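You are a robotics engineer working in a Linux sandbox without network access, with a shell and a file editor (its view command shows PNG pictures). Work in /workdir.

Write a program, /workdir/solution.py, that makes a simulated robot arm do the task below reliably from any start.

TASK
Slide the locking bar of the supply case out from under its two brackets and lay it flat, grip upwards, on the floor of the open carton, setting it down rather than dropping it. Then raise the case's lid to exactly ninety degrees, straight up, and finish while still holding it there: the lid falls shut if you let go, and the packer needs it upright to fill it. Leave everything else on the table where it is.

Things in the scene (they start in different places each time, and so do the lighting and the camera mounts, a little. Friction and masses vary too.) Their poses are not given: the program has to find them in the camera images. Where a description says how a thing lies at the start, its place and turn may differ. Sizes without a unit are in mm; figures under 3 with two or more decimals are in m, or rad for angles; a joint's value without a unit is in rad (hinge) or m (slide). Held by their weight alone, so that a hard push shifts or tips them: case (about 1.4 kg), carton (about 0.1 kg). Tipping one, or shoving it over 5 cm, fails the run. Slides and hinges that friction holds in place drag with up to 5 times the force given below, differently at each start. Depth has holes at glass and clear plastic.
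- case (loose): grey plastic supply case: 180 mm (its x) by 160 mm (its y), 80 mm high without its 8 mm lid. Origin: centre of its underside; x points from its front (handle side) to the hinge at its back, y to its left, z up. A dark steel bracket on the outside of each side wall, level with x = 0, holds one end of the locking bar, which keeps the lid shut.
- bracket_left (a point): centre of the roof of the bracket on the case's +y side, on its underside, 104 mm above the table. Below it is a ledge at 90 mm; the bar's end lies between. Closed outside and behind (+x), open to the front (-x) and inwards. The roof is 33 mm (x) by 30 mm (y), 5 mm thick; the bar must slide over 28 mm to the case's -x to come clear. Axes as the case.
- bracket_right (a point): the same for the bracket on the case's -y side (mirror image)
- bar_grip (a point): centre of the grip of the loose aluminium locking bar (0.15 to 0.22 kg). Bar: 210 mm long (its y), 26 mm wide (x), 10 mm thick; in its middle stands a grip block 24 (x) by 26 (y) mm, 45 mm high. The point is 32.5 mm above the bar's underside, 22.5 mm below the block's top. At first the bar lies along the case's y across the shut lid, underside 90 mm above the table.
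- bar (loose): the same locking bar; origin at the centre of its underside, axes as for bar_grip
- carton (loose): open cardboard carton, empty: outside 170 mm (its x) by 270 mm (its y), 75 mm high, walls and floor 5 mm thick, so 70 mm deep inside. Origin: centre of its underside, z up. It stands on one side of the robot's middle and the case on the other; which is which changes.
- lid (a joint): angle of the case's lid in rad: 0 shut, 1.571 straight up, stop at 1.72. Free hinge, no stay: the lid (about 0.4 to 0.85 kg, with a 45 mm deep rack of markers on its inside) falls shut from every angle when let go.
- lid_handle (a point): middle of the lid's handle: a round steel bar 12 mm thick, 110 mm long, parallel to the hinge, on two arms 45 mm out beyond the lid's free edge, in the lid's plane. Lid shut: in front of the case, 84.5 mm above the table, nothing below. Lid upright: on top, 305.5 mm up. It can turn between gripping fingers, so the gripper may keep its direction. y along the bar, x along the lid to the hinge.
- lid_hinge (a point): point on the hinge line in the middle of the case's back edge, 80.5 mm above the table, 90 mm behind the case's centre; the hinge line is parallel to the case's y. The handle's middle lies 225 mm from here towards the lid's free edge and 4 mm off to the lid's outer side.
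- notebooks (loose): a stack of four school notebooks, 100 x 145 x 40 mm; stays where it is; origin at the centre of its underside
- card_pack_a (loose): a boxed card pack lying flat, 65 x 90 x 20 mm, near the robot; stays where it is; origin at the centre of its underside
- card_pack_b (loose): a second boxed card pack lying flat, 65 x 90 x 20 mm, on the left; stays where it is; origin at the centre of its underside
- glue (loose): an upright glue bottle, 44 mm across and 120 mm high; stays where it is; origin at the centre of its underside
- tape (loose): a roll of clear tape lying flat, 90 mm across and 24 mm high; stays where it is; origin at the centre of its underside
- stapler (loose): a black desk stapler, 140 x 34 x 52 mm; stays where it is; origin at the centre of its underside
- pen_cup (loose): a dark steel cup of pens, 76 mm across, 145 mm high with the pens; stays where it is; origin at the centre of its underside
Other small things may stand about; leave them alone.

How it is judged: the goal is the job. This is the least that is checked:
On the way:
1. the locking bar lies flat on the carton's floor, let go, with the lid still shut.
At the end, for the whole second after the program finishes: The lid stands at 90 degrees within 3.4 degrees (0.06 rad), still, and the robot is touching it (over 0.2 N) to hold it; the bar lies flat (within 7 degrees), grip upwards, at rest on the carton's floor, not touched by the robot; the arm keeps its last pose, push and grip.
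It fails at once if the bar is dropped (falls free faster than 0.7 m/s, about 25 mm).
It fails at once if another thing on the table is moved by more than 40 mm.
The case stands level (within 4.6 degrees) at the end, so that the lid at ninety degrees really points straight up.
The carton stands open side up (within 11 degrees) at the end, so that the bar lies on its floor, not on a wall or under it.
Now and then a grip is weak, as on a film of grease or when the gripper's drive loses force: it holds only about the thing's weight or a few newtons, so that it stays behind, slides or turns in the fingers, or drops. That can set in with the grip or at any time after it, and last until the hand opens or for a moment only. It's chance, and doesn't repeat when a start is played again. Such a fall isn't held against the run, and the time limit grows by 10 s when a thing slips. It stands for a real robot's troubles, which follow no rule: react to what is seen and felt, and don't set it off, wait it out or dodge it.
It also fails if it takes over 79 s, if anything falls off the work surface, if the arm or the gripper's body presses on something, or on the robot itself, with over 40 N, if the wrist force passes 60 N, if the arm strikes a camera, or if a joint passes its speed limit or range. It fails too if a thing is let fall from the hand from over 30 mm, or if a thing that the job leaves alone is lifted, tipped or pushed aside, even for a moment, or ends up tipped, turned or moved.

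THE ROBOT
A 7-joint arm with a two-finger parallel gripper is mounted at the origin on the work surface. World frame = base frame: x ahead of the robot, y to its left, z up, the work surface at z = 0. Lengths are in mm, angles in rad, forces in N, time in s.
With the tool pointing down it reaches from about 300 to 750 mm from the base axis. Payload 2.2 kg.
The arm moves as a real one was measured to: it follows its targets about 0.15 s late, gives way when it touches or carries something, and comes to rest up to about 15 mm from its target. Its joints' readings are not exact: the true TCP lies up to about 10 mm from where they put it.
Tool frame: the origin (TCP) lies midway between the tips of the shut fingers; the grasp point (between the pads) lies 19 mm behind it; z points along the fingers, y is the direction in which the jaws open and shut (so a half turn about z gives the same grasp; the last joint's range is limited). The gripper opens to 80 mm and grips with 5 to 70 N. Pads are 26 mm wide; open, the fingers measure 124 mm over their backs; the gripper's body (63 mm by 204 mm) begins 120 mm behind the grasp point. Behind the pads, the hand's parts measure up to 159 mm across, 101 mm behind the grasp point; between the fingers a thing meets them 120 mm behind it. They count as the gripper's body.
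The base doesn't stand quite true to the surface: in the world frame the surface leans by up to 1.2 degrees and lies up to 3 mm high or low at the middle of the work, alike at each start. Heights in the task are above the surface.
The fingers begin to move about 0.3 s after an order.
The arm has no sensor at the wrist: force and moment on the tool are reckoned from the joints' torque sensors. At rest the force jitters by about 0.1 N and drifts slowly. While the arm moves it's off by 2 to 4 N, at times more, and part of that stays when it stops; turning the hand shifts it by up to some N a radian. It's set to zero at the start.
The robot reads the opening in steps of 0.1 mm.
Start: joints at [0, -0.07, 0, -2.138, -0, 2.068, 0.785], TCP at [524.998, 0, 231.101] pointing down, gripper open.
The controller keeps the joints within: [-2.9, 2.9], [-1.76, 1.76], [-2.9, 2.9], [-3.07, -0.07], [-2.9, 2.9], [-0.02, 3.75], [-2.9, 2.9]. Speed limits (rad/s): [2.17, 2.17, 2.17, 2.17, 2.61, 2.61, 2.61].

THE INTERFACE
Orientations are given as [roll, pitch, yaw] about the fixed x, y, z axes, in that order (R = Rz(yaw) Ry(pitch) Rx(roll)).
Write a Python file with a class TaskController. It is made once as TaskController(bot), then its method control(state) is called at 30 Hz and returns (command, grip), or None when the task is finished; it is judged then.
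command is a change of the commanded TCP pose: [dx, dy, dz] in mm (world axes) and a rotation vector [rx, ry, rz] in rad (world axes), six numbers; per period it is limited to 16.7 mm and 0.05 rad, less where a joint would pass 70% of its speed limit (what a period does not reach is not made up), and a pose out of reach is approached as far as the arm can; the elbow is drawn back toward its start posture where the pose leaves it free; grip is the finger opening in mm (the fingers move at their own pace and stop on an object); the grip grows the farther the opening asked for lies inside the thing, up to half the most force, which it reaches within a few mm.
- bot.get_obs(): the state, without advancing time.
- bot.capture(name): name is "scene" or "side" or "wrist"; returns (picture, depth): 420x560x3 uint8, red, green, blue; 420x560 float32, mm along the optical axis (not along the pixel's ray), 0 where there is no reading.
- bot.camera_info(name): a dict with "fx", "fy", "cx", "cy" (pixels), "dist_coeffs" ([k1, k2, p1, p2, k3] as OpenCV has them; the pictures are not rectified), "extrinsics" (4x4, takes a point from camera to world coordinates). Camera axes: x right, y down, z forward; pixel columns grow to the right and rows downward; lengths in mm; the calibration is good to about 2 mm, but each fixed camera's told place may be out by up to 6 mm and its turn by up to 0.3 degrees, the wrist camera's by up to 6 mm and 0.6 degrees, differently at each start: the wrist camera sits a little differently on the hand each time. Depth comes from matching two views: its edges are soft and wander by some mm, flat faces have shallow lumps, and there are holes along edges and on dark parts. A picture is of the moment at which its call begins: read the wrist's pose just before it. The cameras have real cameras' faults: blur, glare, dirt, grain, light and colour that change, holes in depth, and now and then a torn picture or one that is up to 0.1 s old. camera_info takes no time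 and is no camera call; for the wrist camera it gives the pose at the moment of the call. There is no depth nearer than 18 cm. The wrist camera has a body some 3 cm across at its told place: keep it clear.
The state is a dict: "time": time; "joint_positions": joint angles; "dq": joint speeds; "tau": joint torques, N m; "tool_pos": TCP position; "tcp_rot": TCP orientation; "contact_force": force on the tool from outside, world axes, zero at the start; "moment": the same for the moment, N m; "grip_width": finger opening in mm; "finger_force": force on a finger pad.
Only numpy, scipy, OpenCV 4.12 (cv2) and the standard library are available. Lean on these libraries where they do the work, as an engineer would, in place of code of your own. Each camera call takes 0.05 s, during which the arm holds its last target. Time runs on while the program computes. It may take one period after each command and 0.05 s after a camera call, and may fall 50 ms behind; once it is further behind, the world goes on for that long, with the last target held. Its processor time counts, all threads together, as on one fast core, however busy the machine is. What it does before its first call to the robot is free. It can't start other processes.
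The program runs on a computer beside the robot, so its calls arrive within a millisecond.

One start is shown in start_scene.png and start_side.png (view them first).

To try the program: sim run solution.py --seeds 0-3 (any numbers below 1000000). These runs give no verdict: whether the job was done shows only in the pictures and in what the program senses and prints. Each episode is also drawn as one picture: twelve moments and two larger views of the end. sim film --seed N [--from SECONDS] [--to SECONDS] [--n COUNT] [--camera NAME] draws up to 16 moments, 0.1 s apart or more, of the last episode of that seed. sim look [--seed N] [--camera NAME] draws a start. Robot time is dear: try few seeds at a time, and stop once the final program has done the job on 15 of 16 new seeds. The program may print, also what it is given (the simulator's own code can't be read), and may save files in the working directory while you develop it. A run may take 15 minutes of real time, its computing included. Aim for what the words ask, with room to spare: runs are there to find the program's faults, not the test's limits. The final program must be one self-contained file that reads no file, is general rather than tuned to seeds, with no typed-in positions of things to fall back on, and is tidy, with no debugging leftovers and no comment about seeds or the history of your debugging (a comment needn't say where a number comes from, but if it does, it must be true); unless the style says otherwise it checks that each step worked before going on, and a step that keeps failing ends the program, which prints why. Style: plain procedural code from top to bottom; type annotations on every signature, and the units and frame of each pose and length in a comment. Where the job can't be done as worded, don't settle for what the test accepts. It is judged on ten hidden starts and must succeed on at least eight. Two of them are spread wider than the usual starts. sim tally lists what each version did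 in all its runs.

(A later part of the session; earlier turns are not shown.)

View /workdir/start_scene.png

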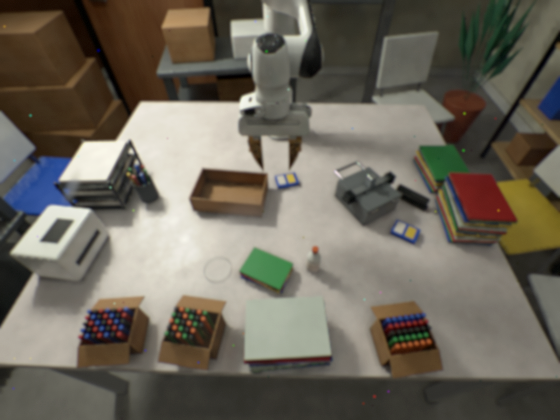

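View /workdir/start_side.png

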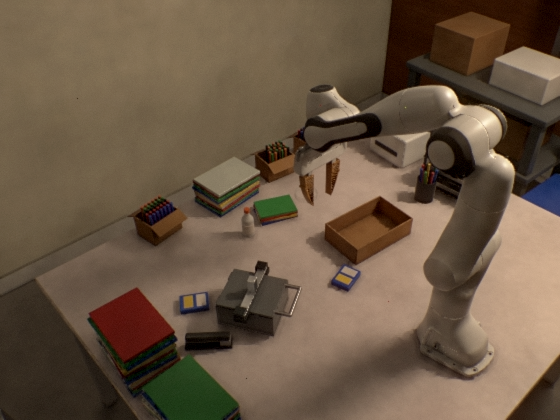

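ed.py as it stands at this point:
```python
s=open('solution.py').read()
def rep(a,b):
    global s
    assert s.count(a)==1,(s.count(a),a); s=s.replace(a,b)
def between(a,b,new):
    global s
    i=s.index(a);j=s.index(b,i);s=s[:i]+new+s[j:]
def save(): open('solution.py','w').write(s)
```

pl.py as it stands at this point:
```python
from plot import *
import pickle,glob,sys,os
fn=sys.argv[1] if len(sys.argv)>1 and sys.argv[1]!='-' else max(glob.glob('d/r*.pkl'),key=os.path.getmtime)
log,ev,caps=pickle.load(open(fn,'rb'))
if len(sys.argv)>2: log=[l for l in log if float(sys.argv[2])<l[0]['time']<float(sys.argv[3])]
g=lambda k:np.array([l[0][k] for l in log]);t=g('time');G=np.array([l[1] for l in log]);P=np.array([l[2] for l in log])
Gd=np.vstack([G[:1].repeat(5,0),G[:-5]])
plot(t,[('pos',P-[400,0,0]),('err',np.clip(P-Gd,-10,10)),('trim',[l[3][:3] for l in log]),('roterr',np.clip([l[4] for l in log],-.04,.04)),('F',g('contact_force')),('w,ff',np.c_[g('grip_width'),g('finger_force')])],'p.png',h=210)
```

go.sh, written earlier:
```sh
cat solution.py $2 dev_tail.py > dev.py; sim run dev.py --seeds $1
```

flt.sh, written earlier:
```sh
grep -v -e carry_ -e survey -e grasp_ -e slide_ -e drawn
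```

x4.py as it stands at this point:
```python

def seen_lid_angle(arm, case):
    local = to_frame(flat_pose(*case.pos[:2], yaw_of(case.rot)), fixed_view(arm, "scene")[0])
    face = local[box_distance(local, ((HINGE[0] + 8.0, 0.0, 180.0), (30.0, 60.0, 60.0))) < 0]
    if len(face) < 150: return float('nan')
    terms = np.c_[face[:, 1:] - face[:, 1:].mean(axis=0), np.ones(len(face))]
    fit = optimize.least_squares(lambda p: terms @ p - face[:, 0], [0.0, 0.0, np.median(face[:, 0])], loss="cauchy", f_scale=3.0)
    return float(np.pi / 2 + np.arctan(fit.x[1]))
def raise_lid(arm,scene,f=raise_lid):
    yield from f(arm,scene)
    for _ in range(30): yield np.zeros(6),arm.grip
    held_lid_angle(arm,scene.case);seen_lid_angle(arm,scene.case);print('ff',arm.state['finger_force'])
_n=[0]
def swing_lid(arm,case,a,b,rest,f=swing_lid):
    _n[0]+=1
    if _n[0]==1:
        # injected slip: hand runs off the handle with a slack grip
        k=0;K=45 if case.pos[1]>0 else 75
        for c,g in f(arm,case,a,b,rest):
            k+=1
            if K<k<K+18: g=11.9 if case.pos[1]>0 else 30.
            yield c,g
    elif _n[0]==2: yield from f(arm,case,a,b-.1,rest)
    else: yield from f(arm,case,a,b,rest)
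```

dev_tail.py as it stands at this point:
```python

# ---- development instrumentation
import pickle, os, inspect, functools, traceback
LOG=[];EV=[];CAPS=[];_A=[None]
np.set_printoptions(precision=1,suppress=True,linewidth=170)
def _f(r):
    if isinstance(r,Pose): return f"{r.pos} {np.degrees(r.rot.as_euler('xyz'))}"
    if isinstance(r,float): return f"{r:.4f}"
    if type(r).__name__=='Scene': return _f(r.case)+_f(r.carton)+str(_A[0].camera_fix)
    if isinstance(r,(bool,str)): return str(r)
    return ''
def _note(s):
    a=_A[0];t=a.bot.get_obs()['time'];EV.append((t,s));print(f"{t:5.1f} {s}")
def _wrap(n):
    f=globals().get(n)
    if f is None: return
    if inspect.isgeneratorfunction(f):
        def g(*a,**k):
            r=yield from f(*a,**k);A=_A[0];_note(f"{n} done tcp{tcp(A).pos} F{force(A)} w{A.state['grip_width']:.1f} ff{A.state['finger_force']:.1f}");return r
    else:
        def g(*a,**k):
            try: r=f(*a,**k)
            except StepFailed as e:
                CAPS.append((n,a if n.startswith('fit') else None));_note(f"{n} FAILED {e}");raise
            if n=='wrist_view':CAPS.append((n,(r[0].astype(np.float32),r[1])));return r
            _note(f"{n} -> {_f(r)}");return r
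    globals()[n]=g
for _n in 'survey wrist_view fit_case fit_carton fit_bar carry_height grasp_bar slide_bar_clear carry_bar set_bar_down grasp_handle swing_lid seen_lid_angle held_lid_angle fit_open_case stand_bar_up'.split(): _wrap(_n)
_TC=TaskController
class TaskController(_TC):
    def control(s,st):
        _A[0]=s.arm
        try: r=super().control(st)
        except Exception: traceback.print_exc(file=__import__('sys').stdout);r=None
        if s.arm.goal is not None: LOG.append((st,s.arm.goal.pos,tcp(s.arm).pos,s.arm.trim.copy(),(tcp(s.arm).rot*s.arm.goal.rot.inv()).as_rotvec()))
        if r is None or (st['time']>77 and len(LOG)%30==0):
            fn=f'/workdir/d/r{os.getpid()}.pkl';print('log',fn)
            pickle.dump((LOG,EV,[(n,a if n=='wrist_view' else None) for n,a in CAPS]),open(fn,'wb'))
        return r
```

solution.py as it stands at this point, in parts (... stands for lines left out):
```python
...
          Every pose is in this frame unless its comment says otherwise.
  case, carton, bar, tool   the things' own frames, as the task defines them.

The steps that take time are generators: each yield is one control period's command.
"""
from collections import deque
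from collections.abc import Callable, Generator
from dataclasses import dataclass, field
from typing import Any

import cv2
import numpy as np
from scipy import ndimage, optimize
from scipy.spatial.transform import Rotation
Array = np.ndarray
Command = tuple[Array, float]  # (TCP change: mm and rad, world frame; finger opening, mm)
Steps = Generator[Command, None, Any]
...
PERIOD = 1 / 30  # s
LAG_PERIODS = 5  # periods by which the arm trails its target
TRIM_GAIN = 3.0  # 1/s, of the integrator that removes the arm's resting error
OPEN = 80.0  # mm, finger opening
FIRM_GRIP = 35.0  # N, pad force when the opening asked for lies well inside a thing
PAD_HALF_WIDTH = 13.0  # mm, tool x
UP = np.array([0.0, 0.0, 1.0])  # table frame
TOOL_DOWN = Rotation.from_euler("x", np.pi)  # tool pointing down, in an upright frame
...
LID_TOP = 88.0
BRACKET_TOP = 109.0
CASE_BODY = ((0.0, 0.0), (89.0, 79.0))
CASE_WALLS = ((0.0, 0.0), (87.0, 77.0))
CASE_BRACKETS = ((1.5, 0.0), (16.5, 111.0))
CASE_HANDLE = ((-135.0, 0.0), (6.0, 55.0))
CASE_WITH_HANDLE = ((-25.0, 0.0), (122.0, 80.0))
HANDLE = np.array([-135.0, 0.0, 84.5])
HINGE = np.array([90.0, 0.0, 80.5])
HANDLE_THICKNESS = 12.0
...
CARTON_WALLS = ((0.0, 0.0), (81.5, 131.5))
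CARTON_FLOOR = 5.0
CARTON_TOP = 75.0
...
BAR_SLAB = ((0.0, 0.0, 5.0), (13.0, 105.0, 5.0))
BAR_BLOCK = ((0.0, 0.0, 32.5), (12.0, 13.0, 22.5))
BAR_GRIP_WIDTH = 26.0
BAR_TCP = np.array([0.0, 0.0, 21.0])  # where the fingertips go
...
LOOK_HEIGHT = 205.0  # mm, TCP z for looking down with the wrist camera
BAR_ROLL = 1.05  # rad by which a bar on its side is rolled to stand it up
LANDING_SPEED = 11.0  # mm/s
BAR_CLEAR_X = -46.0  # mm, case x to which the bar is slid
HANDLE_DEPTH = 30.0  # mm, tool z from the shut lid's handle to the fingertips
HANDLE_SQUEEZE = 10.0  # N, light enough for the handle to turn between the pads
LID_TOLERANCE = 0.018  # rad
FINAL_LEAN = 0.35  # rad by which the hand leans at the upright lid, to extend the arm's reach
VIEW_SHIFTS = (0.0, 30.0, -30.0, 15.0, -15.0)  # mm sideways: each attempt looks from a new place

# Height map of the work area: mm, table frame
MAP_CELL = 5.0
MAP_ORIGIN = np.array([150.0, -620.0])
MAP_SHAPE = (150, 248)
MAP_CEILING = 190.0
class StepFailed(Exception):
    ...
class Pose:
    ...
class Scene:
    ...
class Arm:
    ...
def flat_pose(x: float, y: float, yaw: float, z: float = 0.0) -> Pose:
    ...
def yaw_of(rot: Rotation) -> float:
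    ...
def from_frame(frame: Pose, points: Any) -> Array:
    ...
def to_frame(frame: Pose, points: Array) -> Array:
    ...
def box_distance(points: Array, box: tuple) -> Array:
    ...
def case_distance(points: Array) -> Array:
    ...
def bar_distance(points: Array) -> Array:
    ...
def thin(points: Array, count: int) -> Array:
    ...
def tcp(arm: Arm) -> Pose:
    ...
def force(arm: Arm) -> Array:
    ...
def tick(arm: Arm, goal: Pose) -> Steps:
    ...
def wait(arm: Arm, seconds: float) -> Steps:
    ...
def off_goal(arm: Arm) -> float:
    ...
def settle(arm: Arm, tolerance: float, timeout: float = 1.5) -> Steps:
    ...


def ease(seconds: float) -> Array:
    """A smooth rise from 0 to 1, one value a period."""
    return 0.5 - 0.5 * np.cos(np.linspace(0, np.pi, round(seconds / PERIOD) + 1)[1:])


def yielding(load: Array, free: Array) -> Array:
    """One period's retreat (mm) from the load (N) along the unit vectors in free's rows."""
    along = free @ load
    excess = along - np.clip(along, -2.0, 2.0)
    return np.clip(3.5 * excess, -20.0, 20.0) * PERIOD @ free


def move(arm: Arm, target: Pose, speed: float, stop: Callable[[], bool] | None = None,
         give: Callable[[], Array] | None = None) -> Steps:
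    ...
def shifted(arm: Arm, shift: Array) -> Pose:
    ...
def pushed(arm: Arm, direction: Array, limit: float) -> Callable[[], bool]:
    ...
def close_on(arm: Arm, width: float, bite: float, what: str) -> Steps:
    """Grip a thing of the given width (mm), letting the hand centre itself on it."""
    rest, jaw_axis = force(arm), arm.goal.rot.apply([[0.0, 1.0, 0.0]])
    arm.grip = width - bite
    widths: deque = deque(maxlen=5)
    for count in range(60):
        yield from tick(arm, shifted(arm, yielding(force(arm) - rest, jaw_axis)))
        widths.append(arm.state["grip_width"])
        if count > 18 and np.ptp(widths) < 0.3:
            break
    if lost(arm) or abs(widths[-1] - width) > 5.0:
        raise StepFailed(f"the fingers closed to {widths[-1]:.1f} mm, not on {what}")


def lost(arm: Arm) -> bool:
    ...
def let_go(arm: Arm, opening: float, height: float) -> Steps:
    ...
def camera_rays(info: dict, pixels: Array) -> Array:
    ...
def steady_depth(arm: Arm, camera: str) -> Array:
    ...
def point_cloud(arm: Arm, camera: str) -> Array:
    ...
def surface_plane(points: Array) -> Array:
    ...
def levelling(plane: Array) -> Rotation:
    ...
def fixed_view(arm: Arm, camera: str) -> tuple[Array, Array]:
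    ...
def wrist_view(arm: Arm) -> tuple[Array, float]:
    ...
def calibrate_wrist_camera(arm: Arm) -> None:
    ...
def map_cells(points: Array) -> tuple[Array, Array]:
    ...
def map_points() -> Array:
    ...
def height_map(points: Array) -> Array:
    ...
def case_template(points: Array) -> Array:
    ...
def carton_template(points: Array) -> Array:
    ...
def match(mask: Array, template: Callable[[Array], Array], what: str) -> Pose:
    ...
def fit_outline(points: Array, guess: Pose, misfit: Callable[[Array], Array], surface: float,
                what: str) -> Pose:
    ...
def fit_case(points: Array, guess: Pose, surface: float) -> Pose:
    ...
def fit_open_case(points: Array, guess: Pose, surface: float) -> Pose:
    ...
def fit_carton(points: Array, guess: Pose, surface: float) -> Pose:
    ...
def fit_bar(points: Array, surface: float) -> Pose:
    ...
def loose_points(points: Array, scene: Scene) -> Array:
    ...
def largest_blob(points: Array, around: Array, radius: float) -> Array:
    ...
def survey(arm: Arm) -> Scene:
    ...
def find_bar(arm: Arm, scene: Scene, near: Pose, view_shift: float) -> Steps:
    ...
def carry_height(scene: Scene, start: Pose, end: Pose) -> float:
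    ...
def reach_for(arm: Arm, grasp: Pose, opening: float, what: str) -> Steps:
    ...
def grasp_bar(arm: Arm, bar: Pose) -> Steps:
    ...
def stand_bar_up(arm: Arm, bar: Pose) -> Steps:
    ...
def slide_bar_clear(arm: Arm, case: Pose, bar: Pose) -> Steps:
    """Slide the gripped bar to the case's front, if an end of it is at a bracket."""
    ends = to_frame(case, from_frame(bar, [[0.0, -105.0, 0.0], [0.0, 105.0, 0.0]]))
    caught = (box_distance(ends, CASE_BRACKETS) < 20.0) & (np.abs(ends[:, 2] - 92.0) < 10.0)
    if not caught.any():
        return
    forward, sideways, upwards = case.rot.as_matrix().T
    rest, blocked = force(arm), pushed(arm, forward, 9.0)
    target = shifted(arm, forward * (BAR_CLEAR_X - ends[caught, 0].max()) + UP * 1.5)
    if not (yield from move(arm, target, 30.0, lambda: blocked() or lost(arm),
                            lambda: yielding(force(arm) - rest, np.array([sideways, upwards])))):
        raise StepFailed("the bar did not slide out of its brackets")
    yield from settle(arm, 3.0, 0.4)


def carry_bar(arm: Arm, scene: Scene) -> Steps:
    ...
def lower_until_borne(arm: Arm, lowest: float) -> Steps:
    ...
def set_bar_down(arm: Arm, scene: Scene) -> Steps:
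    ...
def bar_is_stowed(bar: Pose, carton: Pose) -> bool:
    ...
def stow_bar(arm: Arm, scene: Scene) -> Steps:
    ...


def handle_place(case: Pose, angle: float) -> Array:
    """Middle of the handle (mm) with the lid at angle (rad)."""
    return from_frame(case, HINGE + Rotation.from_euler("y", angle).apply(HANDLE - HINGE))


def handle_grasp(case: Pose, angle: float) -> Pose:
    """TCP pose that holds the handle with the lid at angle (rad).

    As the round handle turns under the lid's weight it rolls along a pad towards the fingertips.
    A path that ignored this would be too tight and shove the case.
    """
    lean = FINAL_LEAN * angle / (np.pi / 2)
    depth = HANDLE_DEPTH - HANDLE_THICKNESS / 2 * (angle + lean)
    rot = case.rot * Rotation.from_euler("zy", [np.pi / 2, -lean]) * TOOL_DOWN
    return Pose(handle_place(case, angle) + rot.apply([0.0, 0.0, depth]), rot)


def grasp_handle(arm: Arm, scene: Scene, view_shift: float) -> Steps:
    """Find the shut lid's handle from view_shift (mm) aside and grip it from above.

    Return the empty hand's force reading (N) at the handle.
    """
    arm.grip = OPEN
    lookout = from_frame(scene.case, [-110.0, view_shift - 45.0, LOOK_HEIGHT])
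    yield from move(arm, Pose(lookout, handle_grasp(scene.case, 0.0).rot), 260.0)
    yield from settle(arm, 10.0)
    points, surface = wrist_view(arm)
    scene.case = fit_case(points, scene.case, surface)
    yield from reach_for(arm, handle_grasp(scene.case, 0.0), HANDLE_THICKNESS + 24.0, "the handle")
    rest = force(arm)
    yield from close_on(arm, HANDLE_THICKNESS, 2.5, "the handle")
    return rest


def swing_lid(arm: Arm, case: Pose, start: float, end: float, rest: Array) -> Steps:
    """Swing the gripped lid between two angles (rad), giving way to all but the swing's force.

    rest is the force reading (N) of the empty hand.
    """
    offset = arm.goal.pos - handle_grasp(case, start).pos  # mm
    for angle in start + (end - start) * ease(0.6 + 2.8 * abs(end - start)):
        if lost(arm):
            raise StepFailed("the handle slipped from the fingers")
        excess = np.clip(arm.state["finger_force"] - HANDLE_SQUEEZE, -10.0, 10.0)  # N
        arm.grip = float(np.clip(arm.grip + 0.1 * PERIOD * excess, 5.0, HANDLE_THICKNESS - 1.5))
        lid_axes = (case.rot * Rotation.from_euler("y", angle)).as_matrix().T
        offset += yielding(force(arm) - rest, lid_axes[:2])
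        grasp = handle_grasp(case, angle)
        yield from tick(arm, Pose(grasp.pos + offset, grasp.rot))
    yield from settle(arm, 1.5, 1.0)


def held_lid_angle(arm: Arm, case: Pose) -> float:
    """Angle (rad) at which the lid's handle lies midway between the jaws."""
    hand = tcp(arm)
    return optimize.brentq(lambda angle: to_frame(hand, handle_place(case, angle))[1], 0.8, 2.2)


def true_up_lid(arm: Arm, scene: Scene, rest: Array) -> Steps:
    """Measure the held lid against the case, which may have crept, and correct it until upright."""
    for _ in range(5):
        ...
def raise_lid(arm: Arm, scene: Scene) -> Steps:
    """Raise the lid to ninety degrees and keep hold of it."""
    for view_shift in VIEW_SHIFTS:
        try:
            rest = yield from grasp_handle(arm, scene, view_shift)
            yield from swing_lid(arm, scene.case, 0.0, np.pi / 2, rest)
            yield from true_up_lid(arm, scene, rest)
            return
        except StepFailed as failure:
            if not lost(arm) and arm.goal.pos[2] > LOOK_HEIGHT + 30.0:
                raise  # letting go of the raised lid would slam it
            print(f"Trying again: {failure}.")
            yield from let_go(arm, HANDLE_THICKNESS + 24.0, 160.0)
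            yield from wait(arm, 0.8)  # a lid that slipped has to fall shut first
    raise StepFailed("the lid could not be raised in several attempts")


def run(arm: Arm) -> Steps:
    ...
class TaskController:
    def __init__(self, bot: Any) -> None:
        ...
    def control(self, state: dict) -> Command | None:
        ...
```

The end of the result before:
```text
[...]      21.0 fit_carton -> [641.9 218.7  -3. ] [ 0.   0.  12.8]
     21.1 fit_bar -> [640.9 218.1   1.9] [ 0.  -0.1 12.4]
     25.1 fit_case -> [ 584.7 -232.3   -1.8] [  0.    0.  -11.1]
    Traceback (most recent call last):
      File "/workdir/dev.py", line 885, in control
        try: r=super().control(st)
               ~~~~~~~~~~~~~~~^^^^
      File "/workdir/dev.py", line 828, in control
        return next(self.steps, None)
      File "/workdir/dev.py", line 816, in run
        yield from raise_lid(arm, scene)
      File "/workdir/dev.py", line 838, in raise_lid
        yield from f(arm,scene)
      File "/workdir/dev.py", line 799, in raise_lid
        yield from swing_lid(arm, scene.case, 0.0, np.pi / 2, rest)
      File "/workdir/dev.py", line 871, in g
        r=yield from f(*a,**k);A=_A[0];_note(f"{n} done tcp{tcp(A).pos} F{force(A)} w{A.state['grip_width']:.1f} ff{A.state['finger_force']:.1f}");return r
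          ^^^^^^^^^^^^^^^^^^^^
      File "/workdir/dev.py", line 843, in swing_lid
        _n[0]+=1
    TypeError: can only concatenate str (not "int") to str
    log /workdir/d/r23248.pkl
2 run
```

```bash
cd /workdir; sed -i 's/_n\[0\]/_cnt[0]/g; s/^_n=\[0\]/_cnt=[0]/' x4.py; sh go.sh 8-9 x4.py | sh flt.sh
```

```text
seed 8: ran (37.63 s, 0.51 s of it while the program computed)
  peaks (forces smoothed over 0.04 s; joint_speed as a share of its limit): {'wrist_N': 4.26, 'joint_speed': 0.36}
  printed:
      3.5 fit_case -> [529.7 177.7  -2.4] [0.  0.  1.3]
      3.6 fit_bar -> [528.1 176.8  87.5] [0.  0.  1.1]
     15.0 fit_carton -> [ 578.3 -199.1   -2.8] [ 0.   0.  -5.2]
     18.3 set_bar_down done tcp[ 577.  -198.    22.6] F[-0.9  2.5  4.8] w24.1 ff35.0
     22.1 fit_carton -> [ 576.9 -198.9   -2.9] [ 0.  0. -5.]
     22.2 fit_bar -> [ 573.4 -200.3    1.9] [-0.   0.1 -5.9]
     24.9 fit_case -> [528.8 178.7  -2.6] [0.  0.  1.8]
     34.6 swing_lid done tcp[629.2 181.1 284.2] F[ 2.8  3.4 -0.5] w9.7 ff9.9
     35.1 fit_open_case -> [528.9 182.8   0.5] [0.  0.  0.8]
     35.1 held_lid_angle -> 1.5667
    Done: the bar is in the carton and the lid stands at 89.8 deg.
     36.1 held_lid_angle -> 1.5668
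     36.3 seen_lid_angle -> 1.5739
    ff 9.96939405798912
    log /workdir/d/r26735.pkl
seed 9: ran (37.71 s, 0.62 s of it while the program computed)
  peaks (forces smoothed over 0.04 s; joint_speed as a share of its limit): {'wrist_N': 6.24, 'joint_speed': 0.54}
  printed:
      2.7 fit_case -> [ 585.8 -233.5   -2. ] [  0.    0.  -11.5]
      2.8 fit_bar -> [ 584.  -234.7   88.1] [ -0.   -0.4 -11.5]
     13.7 fit_carton -> [643.2 219.4  -3.3] [ 0.   0.  12.8]
     17.4 set_bar_down done tcp[642.9 219.4  22. ] F[-1.9 -1.9  1.7] w24.1 ff35.0
     21.0 fit_carton -> [641.9 218.7  -3. ] [ 0.   0.  12.8]
     21.1 fit_bar -> [640.9 218.2   1.9] [ 0.  -0.1 12.6]
     25.2 fit_case -> [ 584.5 -232.3   -1.8] [  0.    0.  -10.9]
     34.7 swing_lid done tcp[ 687.5 -251.3  283.4] F[-2.6  3.6 -3.5] w9.6 ff10.4
     35.2 fit_open_case -> [ 585.2 -229.9    0.6] [  0.   0. -11.]
     35.2 held_lid_angle -> 1.5856
    Done: the bar is in the carton and the lid stands at 90.8 deg.
     36.2 held_lid_angle -> 1.5861
     36.4 seen_lid_angle -> 1.5834
    ff 9.874509684741497
    log /workdir/d/r26736.pkl
2 run
```

```bash
cd /workdir; sed -i 's/K=45 if case.pos\[1\]>0 else 75/K=10 if case.pos[1]>0 else 55/; s/if K<k<K+18: g=.*/if K<k<K+30: g=14. if case.pos[1]>0 else 70./' x4.py; sh go.sh 8-9 x4.py | sh flt.sh
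```

```text
seed 8: ran (55.18 s, 0.65 s of it while the program computed)
  peaks (forces smoothed over 0.04 s; joint_speed as a share of its limit): {'wrist_N': 7.35, 'joint_speed': 0.36}
  printed:
      3.5 fit_case -> [529.7 177.7  -2.4] [0.  0.  1.3]
      3.6 fit_bar -> [528.1 176.8  87.5] [0.  0.  1.1]
     15.0 fit_carton -> [ 578.3 -199.1   -2.8] [ 0.   0.  -5.2]
     18.3 set_bar_down done tcp[ 577.  -198.    22.6] F[-1.1  2.5  4.9] w24.1 ff35.0
     22.1 fit_carton -> [ 576.9 -198.8   -2.9] [ 0.  0. -5.]
     22.2 fit_bar -> [ 573.3 -200.5    2. ] [-0.   0.1 -5.8]
     24.9 fit_case -> [528.8 178.9  -2.6] [0.  0.  1.9]
     35.6 swing_lid done tcp[629.3 182.2 306.1] F[4.2 1.8 0.4] w8.4 ff0.2
     36.2 fit_open_case FAILED the wrist camera does not see the open case
    Trying again: the wrist camera does not see the open case.
     40.5 fit_case -> [580.3 181.9  -2.6] [0.  0.  2.5]
     49.7 swing_lid done tcp[660.7 185.  281.1] F[4.  2.3 0.3] w9.7 ff9.9
     50.2 fit_open_case -> [582.6 186.6   0.6] [0.  0.  1.4]
     50.2 held_lid_angle -> 1.4684
     52.1 swing_lid done tcp[687.1 186.2 283.2] F[ 3.3  1.3 -1.3] w9.7 ff10.0
     52.7 fit_open_case -> [582.5 187.2   0.8] [0.  0.  1.5]
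     52.7 held_lid_angle -> 1.5797
    Done: the bar is in the carton and the lid stands at 90.5 deg.
     53.7 held_lid_angle -> 1.5796
     53.8 seen_lid_angle -> 1.5827
    ff 10.003491304814816
    log /workdir/d/r29775.pkl
seed 9: ran (53.03 s, 0.52 s of it while the program computed)
  peaks (forces smoothed over 0.04 s; joint_speed as a share of its limit): {'wrist_N': 9.45, 'joint_speed': 0.54}
  printed:
      2.7 fit_case -> [ 585.8 -233.4   -2. ] [  0.    0.  -11.5]
      2.8 fit_bar -> [ 584.1 -234.2   88.1] [  0.   -0.3 -11.6]
     13.7 fit_carton -> [643.2 219.4  -3.4] [ 0.   0.  12.8]
     17.4 set_bar_down done tcp[643.  219.5  22. ] F[-1.9 -1.9  1.9] w24.1 ff35.0
     21.0 fit_carton -> [641.9 218.7  -3. ] [ 0.   0.  12.8]
     21.1 fit_bar -> [640.9 217.8   1.9] [ 0.1 -0.3 12.6]
     25.1 fit_case -> [ 584.9 -232.4   -1.8] [  0.   0. -11.]
    Trying again: the handle slipped from the fingers.
     37.6 fit_case -> [ 585.1 -232.    -1.6] [  0.    0.  -10.8]
     47.6 swing_lid done tcp[ 665.9 -246.6  281.6] F[-3.4  2.4 -5.9] w9.7 ff9.9
     48.1 fit_open_case -> [ 585.3 -230.1    0.5] [  0.   0. -11.]
     48.1 held_lid_angle -> 1.4888
     50.0 swing_lid done tcp[ 690.5 -251.2  281.6] F[-3.2  3.3  3.7] w9.7 ff10.0
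     50.5 fit_open_case -> [ 585.  -229.8   -0. ] [  0.    0.  -11.2]
     50.5 held_lid_angle -> 1.5845
    Done: the bar is in the carton and the lid stands at 90.8 deg.
     51.5 held_lid_angle -> 1.5812
     51.7 seen_lid_angle -> 1.5753
    ff 10.02773679792881
    log /workdir/d/r29777.pkl
2 run
```

```bash
cd /workdir; python3 - <<'E'
from ed import *
between("def handle_grasp(","def grasp_handle(",'''def handle_depth(angle: float) -> float:
    """How far (mm, tool z) the handle should lie behind the fingertips at a lid angle (rad).

    As the round handle turns under the lid's weight it rolls along a pad towards the fingertips.
    A path that ignored this would be too tight and shove the case.
    """
    return HANDLE_DEPTH - HANDLE_THICKNESS / 2 * angle * (1.0 + LEAN_RATIO)


def handle_grasp(case: Pose, angle: float) -> Pose:
    """TCP pose that holds the handle with the lid at angle (rad)."""
    rot = case.rot * Rotation.from_euler("zy", [np.pi / 2, -LEAN_RATIO * angle]) * TOOL_DOWN
    return Pose(handle_place(case, angle) + rot.apply([0.0, 0.0, handle_depth(angle)]), rot)


''')
rep("FINAL_LEAN = 0.35  # rad by which the hand leans at the upright lid, to extend the arm's reach","""LEAN_RATIO = 0.22  # the hand leans by this share of the lid's angle, to extend the arm's reach
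LID_CHECKS = (0.35, 0.75)  # rad, lid angles at which the hold on the handle is checked
HANDLE_SLIP = 8.0  # mm along the fingers, beyond which the handle is gripped afresh""")
rep("def held_lid_angle(",'''def inspect_hold(arm: Arm, case: Pose, angle: float) -> tuple[float, float]:
    """Locate the handle from the outer face of the lid, which is part open at about angle (rad).

    Return the lid's true angle (rad) and how far the handle has slipped out (mm, tool z).
    """
    points, surface = wrist_view(arm)
    lid = Pose(from_frame(case, HINGE), case.rot * Rotation.from_euler("y", angle))
    local = to_frame(lid, points + UP * surface)  # mm, lid frame: the case's axes when shut
    face = thin(local[box_distance(local, ((-105.0, 0.0, 0.0), (60.0, 65.0, 40.0))) < 0], 2000)
    if len(face) < 300:
        raise StepFailed("the lid has not come up with the hand")
    slope, offset = optimize.least_squares(
        lambda p: p[0] * face[:, 0] + p[1] - face[:, 2], [0.0, np.median(face[:, 2])],
        x_scale=[0.01, 1.0], loss="cauchy", f_scale=2.0).x
    # The handle is where the hand's axis crosses the plane just inside that face.
    hand = tcp(arm)
    tip, back = to_frame(lid, hand.pos), lid.rot.inv().apply(hand.rot.apply(-UP))
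    normal = np.array([-slope, 0.0, 1.0])
    depth = (offset - (LID_TOP - HANDLE[2]) - normal @ tip) / (normal @ back)  # mm, tool z
    rise = from_frame(hand, -UP * depth)[2] - surface - HINGE[2]  # mm, handle above hinge
    lever = HANDLE - HINGE  # mm, case frame
    angle = np.arcsin(np.clip(rise / np.linalg.norm(lever), -1, 1)) - np.arctan2(lever[2], -lever[0])
    return float(angle), float(handle_depth(angle) - depth)


def held_lid_angle(''')
between("        try:\n            rest = yield from grasp_handle","            yield from let_go(arm, HANDLE",'''        angle = 0.0  # rad, of the lid at the last halt
        try:
            rest = yield from grasp_handle(arm, scene, view_shift)
            for check in LID_CHECKS:
                yield from swing_lid(arm, scene.case, angle, check, rest)
                angle = check
                angle, slip = inspect_hold(arm, scene.case, angle)
                if slip > HANDLE_SLIP:
                    raise StepFailed(f"the handle has slid {slip:.0f} mm towards the fingertips")
            yield from swing_lid(arm, scene.case, angle, np.pi / 2, rest)
            angle = np.pi / 2
            yield from true_up_lid(arm, scene, rest)
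            return
        except StepFailed as failure:
            if angle == np.pi / 2 and not lost(arm):
                raise  # the lid is up: keep holding it
            print(f"Trying again: {failure}.")
            if angle > 0.0:
                with suppress(StepFailed):  # a lid no longer held is shut already
                    yield from swing_lid(arm, scene.case, angle, 0.0, rest)
''')
rep("from dataclasses","from contextlib import suppress\nfrom dataclasses")
rep("    yield from settle(arm, 1.5, 1.0)","    yield from settle(arm, 2.5, 1.0)")
save()
E
sed -i 's/stand_bar_up/stand_bar_up inspect_hold/; s/    if isinstance(r,(bool,str))/    if isinstance(r,(bool,str,tuple))/' dev_tail.py
sed -i 's/elif _cnt\[0\]==2:.*/elif 0: pass/; s/K=10 if case.pos\[1\]>0 else 55/K=8/; s/if K<k<K+30: g=.*/if K<k<K+(14 if case.pos[1]>0 else 9): g=14./' x4.py; sh go.sh 8-9 x4.py | sh flt.sh
```

```text
seed 8: ran (50.33 s, 0.57 s of it while the program computed)
  peaks (forces smoothed over 0.04 s; joint_speed as a share of its limit): {'wrist_N': 6.13, 'joint_speed': 0.36}
  printed:
      3.6 fit_case -> [529.6 177.8  -2.4] [0.  0.  1.5]
      3.7 fit_bar -> [528.1 175.5  87.5] [-0.  -0.   1.1]
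     15.0 fit_carton -> [ 578.4 -199.1   -2.8] [ 0.   0.  -5.2]
     18.3 set_bar_down done tcp[ 577.  -197.9   22.6] F[-1.2  2.6  5.3] w24.1 ff35.0
     22.1 fit_carton -> [ 576.9 -198.9   -2.9] [ 0.  0. -5.]
     22.2 fit_bar -> [ 573.5 -200.1    1.9] [-0.   0.1 -5.9]
     24.8 fit_case -> [528.9 178.   -2.6] [0.  0.  1.7]
     31.1 swing_lid done tcp[409.6 174.  130.4] F[ 2.3  1.3 -3.1] w9.3 ff15.9
     31.3 inspect_hold -> (0.29733257776941396, 10.495760975985654)
    Trying again: the handle has slid 10 mm towards the fingertips.
     32.7 swing_lid done tcp[397.4 174.1  64.6] F[ 1.1 -0.7  4.3] w9.7 ff9.3
     36.2 fit_case -> [532.8 178.1  -2.6] [0.  0.  1.3]
     42.4 swing_lid done tcp[415.2 175.2 130.6] F[ 5.8  0.  -3.5] w9.7 ff10.0
     42.6 inspect_hold -> (0.35185284145344903, -1.6292107316403026)
     44.3 swing_lid done tcp[465.7 176.7 210. ] F[ 4.2  4.  -2.9] w9.7 ff10.1
     44.4 inspect_hold -> (0.7611103513261559, -2.860708315544297)
     47.3 swing_lid done tcp[633.3 179.1 283. ] F[4.1 2.1 0.4] w9.7 ff10.0
     47.8 fit_open_case -> [534.  179.7   0.4] [0.  0.  0.5]
     47.8 held_lid_angle -> 1.5610
    Done: the bar is in the carton and the lid stands at 89.4 deg.
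     48.8 held_lid_angle -> 1.5611
     49.0 seen_lid_angle -> 1.5710
    ff 9.984006062150002
    log /workdir/d/r1072.pkl
seed 9: ran (58.58 s, 0.62 s of it while the program computed)
  peaks (forces smoothed over 0.04 s; joint_speed as a share of its limit): {'wrist_N': 18.33, 'joint_speed': 0.54}
  printed:
      2.7 fit_case -> [ 585.8 -233.5   -2. ] [  0.    0.  -11.5]
      2.8 fit_bar -> [ 584.  -234.7   88.1] [ -0.   -0.4 -11.5]
     13.7 fit_carton -> [643.2 219.4  -3.3] [ 0.   0.  12.8]
     17.4 set_bar_down done tcp[642.9 219.4  22. ] F[-1.9 -1.9  1.7] w24.1 ff35.0
     21.0 fit_carton -> [641.9 218.7  -3. ] [ 0.   0.  12.8]
     21.1 fit_bar -> [640.9 218.2   1.9] [ 0.  -0.1 12.6]
     25.1 fit_case -> [ 584.8 -232.4   -1.8] [  0.    0.  -10.9]
     31.6 swing_lid done tcp[ 467.4 -210.3  132.9] F[-5.3  1.9 -4.3] w9.6 ff11.8
     31.8 inspect_hold -> (0.3164329222670767, 7.837349220967397)
     34.5 swing_lid done tcp[ 521.5 -219.7  214.6] F[-5.5  1.8 -2.2] w9.7 ff10.1
     34.7 inspect_hold -> (0.721120556045861, 8.120408835017138)
    Trying again: the handle has slid 8 mm towards the fingertips.
     38.3 swing_lid done tcp[ 460.5 -208.8   67.2] F[-5.1  4.  16.9] w9.7 ff10.0
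     42.2 fit_case -> [ 591.9 -231.4   -2. ] [  0.    0.  -10.6]
     49.4 swing_lid done tcp[ 476.6 -209.4  132.8] F[-6.   2.2 -4.2] w9.7 ff10.0
     49.6 inspect_hold -> (0.3602020924567883, -1.9420731529563398)
     52.3 swing_lid done tcp[ 529.7 -218.8  201.8] F[-6.7  1.5 -1.1] w9.7 ff10.2
     52.4 inspect_hold -> (0.7030739782254277, -1.6054198810723683)
     55.5 swing_lid done tcp[ 704.6 -250.7  286.5] F[-1.8  4.3 -0.5] w9.7 ff10.0
     56.0 fit_open_case -> [ 608.  -231.9    0.5] [  0.    0.  -10.2]
     56.0 held_lid_angle -> 1.5623
    Done: the bar is in the carton and the lid stands at 89.5 deg.
     57.0 held_lid_angle -> 1.5624
     57.2 seen_lid_angle -> 1.5592
    ff 9.965277872979641
    log /workdir/d/r1074.pkl
2 run
```

```bash
cd /workdir; python3 pl.py d/r1074.pkl 43 57
```

View /workdir/p.png

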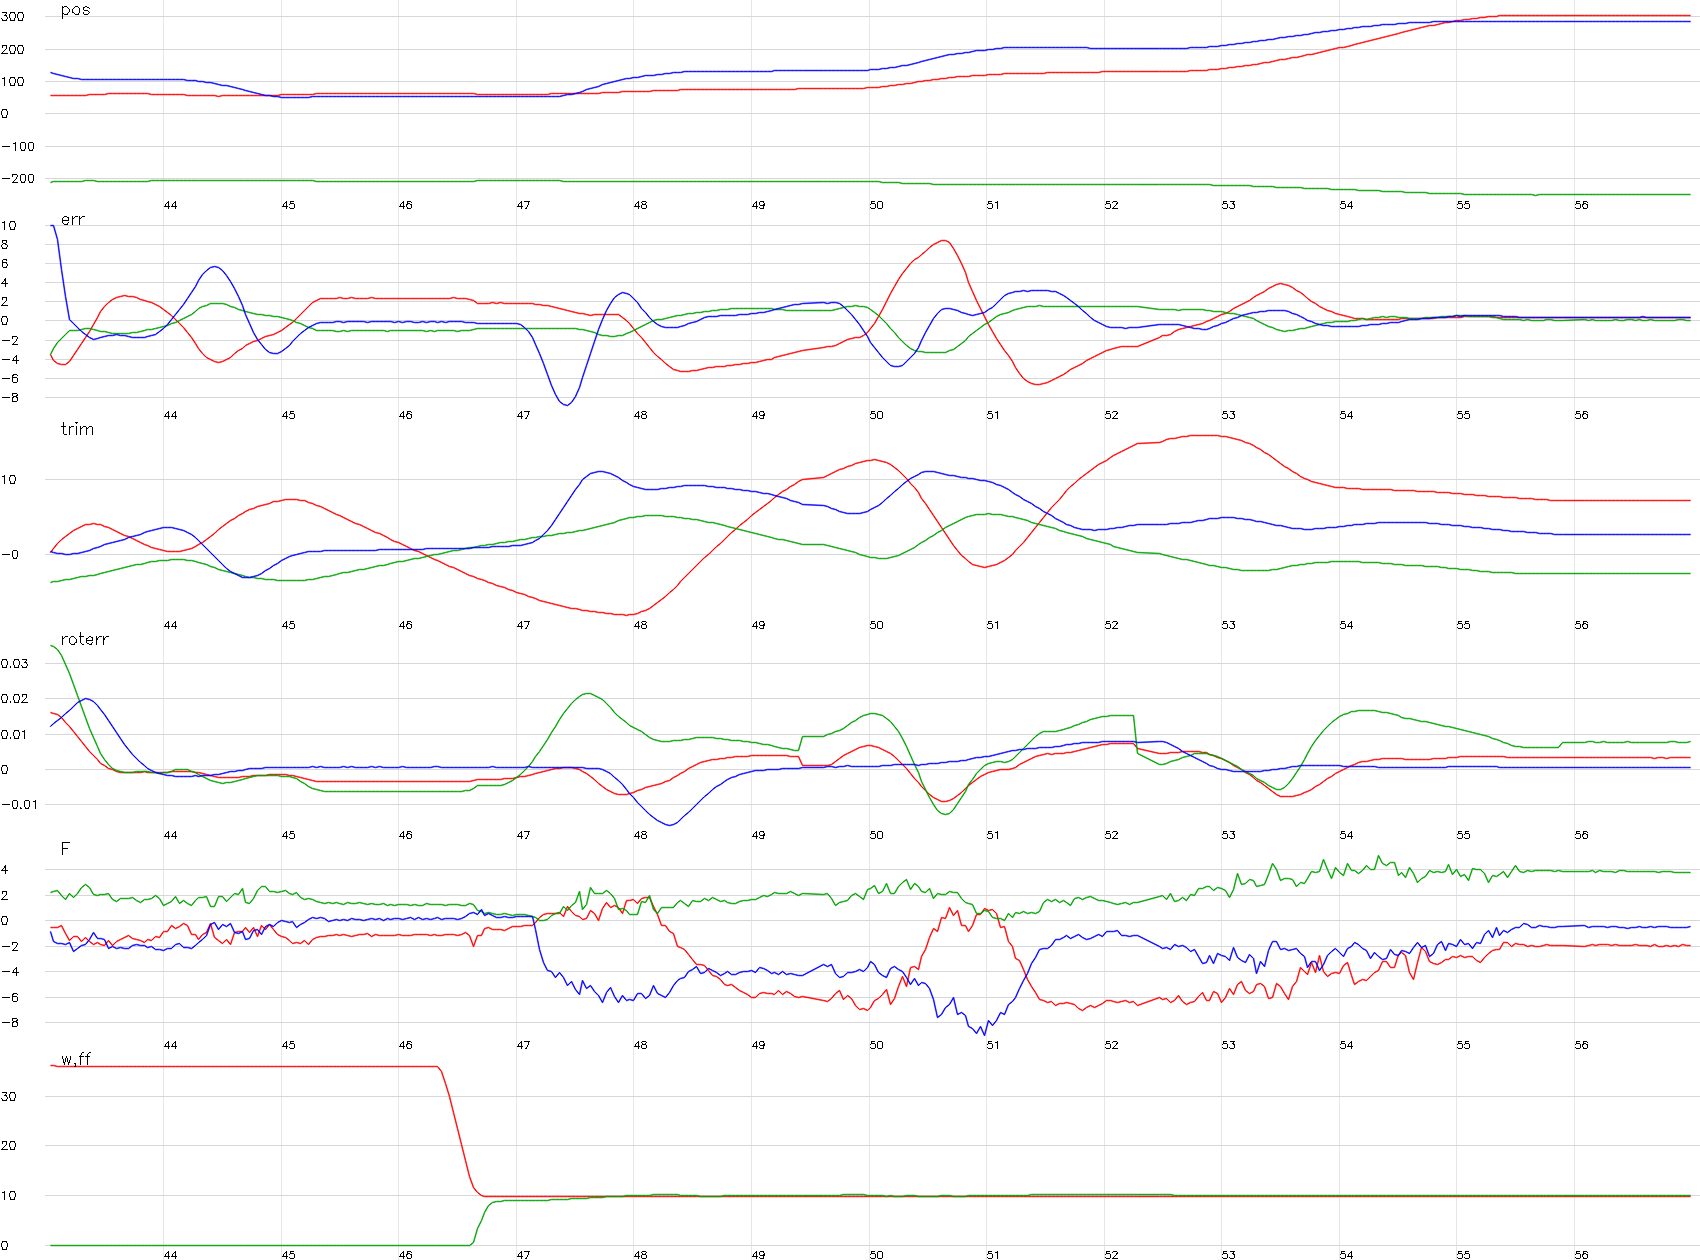

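```bash
cd /workdir; python3 - <<'E'
from ed import *
between("def yielding(","def move(",'''def yielding(load: Array, free: Array, allowed: float) -> Array:
    """One period's retreat (mm) from a load beyond allowed (N), along the unit vectors in free."""
    along = free @ load
    excess = along - np.clip(along, -allowed, allowed)
    return np.clip(2.0 * excess, -15.0, 15.0) * PERIOD @ free


''')
rep("rest, jaw_axis)))","rest, jaw_axis, 2.0)))")
rep("np.array([sideways, upwards])))):","across, 2.0))):")
rep("    forward, sideways, upwards = case.rot.as_matrix().T\n","    forward, across = case.rot.apply([1.0, 0.0, 0.0]), case.rot.as_matrix().T[1:]\n")
between("def swing_lid(","def inspect_hold(",'''def swing_lid(arm: Arm, case: Pose, start: float, end: float, rest: Array) -> Steps:
    """Swing the gripped lid between two angles (rad), along an arc through the present TCP.

    rest is the force reading (N) of the empty hand.
    """
    offset = tcp(arm).pos - handle_grasp(case, start).pos  # mm
    for angle in start + (end - start) * ease(0.7 + 3.0 * abs(end - start)):
        if lost(arm):
            raise StepFailed("the handle slipped from the fingers")
        load = force(arm) - rest  # N
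        if end == 0.0 and angle < 0.2 and load[2] > 2.0:
            return  # the lid is shut
        excess = np.clip(arm.state["finger_force"] - HANDLE_SQUEEZE, -10.0, 10.0)  # N
        arm.grip = float(np.clip(arm.grip + 0.1 * PERIOD * excess, 5.0, HANDLE_THICKNESS - 1.5))
        lid_axes = (case.rot * Rotation.from_euler("y", angle)).as_matrix().T
        offset += yielding(load, lid_axes[:2], 5.0)
        grasp = handle_grasp(case, angle)
        yield from tick(arm, Pose(grasp.pos + offset, grasp.rot))
    yield from settle(arm, 3.0, 0.7)


''')
save()
E
sh go.sh 9-9 x4.py | sh flt.sh; sh go.sh 10-12 x0.py | sh flt.sh | grep -v -e fit_carton -e fit_bar
```

```text
seed 9: ran (39.68 s, 0.63 s of it while the program computed)
  peaks (forces smoothed over 0.04 s; joint_speed as a share of its limit): {'wrist_N': 4.91, 'joint_speed': 0.54}
  printed:
      2.8 fit_case -> [ 585.7 -233.3   -2. ] [  0.    0.  -11.5]
      2.9 fit_bar -> [ 584.  -234.4   88.1] [ -0.   -0.3 -11.5]
     13.8 fit_carton -> [643.3 219.5  -3.3] [ 0.   0.  12.8]
     17.1 set_bar_down done tcp[643.  219.4  22.1] F[-1.9 -1.7  1.3] w24.1 ff35.0
     20.8 fit_carton -> [642.  218.7  -2.9] [ 0.   0.  12.8]
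     20.9 fit_bar -> [641.1 217.9   2. ] [ 0.   0.1 12.6]
     24.9 fit_case -> [ 584.6 -232.2   -1.8] [  0.    0.  -11.2]
     31.2 swing_lid done tcp[ 468.3 -209.1  133.2] F[-4.7  3.2 -4. ] w9.6 ff12.2
     31.3 inspect_hold -> (0.3286945307955606, 5.612404599494507)
     33.3 swing_lid done tcp[ 518.3 -219.1  217.5] F[-2.5  0.6 -5.6] w9.7 ff10.0
     33.5 inspect_hold -> (0.7490053832991023, 6.214534167156316)
     36.6 swing_lid done tcp[ 681.3 -250.7  293. ] F[-3.2  4.9  0. ] w9.7 ff10.0
     37.2 fit_open_case -> [ 586.8 -230.3    0.4] [  0.    0.  -11.7]
     37.2 held_lid_angle -> 1.5781
    Done: the bar is in the carton and the lid stands at 90.4 deg.
     38.2 held_lid_angle -> 1.5805
     38.3 seen_lid_angle -> 1.5806
    ff 10.244958959519863
    log /workdir/d/r5104.pkl
1 run
seed 10: ran (39.24 s, 0.56 s of it while the program computed)
  peaks (forces smoothed over 0.04 s; joint_speed as a share of its limit): {'wrist_N': 6.93, 'joint_speed': 0.32}
  printed:
      2.7 fit_case -> [602.1 153.8  -8.3] [  0.    0.  -24.3]
     16.7 set_bar_down done tcp[ 634.9 -340.1   18.5] F[-1.7  0.4  1.8] w24.2 ff35.0
     24.3 fit_case -> [602.8 152.7  -8.4] [  0.    0.  -23.5]
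     30.9 swing_lid done tcp[492.7 198.9 125.9] F[ 1.  -1.7 -3.9] w9.7 ff9.4
     31.0 inspect_hold -> (0.35688161942800417, -1.7118890729430767)
     32.9 swing_lid done tcp[536.7 179.8 202.3] F[-0.9 -1.9 -3.8] w9.7 ff9.9
     33.0 inspect_hold -> (0.74424712790817, -1.6546724356853346)
     36.2 swing_lid done tcp[692.8 111.6 277.8] F[-0.9 -0.9  3.1] w9.7 ff10.0
     36.7 fit_open_case -> [600.4 153.5  -5.5] [  0.    0.  -22.6]
     36.7 held_lid_angle -> 1.5718
    Done: the bar is in the carton and the lid stands at 90.1 deg.
     37.7 held_lid_angle -> 1.5719
     37.9 seen_lid_angle -> 1.5648
    ff 10.010331831872463
    log /workdir/d/r6961.pkl
seed 11: ran (43.23 s, 0.55 s of it while the program computed)
  peaks (forces smoothed over 0.04 s; joint_speed as a share of its limit): {'wrist_N': 6.18, 'joint_speed': 0.27}
  printed:
      4.4 fit_case -> [443.5 320.8  -3.1] [ 0.   0.  -1.9]
     20.4 set_bar_down done tcp[ 567.4 -273.3   22.6] F[-2.5  1.3  5.8] w24.1 ff35.0
     28.3 fit_case -> [443.8 320.7  -3.4] [ 0.   0.  -1.4]
     34.8 swing_lid done tcp[325.5 324.  129.8] F[ 3.   1.6 -3.4] w9.7 ff10.1
     35.0 inspect_hold -> (0.34833770700935923, 0.21668982486712807)
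     36.9 swing_lid done tcp[373.9 322.7 208.5] F[ 0.3 -1.5 -3.8] w9.7 ff10.5
     37.0 inspect_hold -> (0.7436275698128503, -0.5925689150874014)
     40.2 swing_lid done tcp[543.5 318.8 285.4] F[-1.8 -1.2  0.9] w9.7 ff10.0
     40.7 fit_open_case -> [444.9 323.5   0.4] [ 0.   0.  -0.9]
     40.7 held_lid_angle -> 1.5625
    Done: the bar is in the carton and the lid stands at 89.5 deg.
     41.7 held_lid_angle -> 1.5627
     41.9 seen_lid_angle -> 1.5683
    ff 10.060271546244621
    log /workdir/d/r6964.pkl
seed 12: ran (40.92 s, 0.5 s of it while the program computed)
  peaks (forces smoothed over 0.04 s; joint_speed as a share of its limit): {'wrist_N': 5.34, 'joint_speed': 0.56}
  printed:
      2.7 fit_case -> [ 547.1 -207.1   -0.2] [0.  0.  9.2]
     17.9 set_bar_down done tcp[483.2 165.9  25.8] F[-3.1 -0.6  4.4] w23.9 ff35.0
     26.0 fit_case -> [ 544.9 -206.5   -0.4] [0.  0.  9.5]
     32.5 swing_lid done tcp[ 428.6 -225.2  133.1] F[ 0.8 -0.9 -4.5] w9.7 ff10.0
     32.7 inspect_hold -> (0.35365150242342, -1.148255781005556)
     34.6 swing_lid done tcp[ 476.4 -217.7  210.9] F[-0.4 -1.7 -3.9] w9.7 ff10.3
     34.8 inspect_hold -> (0.7532319864387544, -2.1781983837076915)
     37.9 swing_lid done tcp[ 642.3 -189.2  285.3] F[-1.1 -1.1  0.6] w9.7 ff10.0
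     38.5 fit_open_case -> [ 543.  -201.6    1.1] [0.  0.  8.4]
     38.5 held_lid_angle -> 1.5662
    Done: the bar is in the carton and the lid stands at 89.7 deg.
     39.5 held_lid_angle -> 1.5662
     39.6 seen_lid_angle -> 1.5743
    ff 9.995227083563805
    log /workdir/d/r6965.pkl
3 run
```

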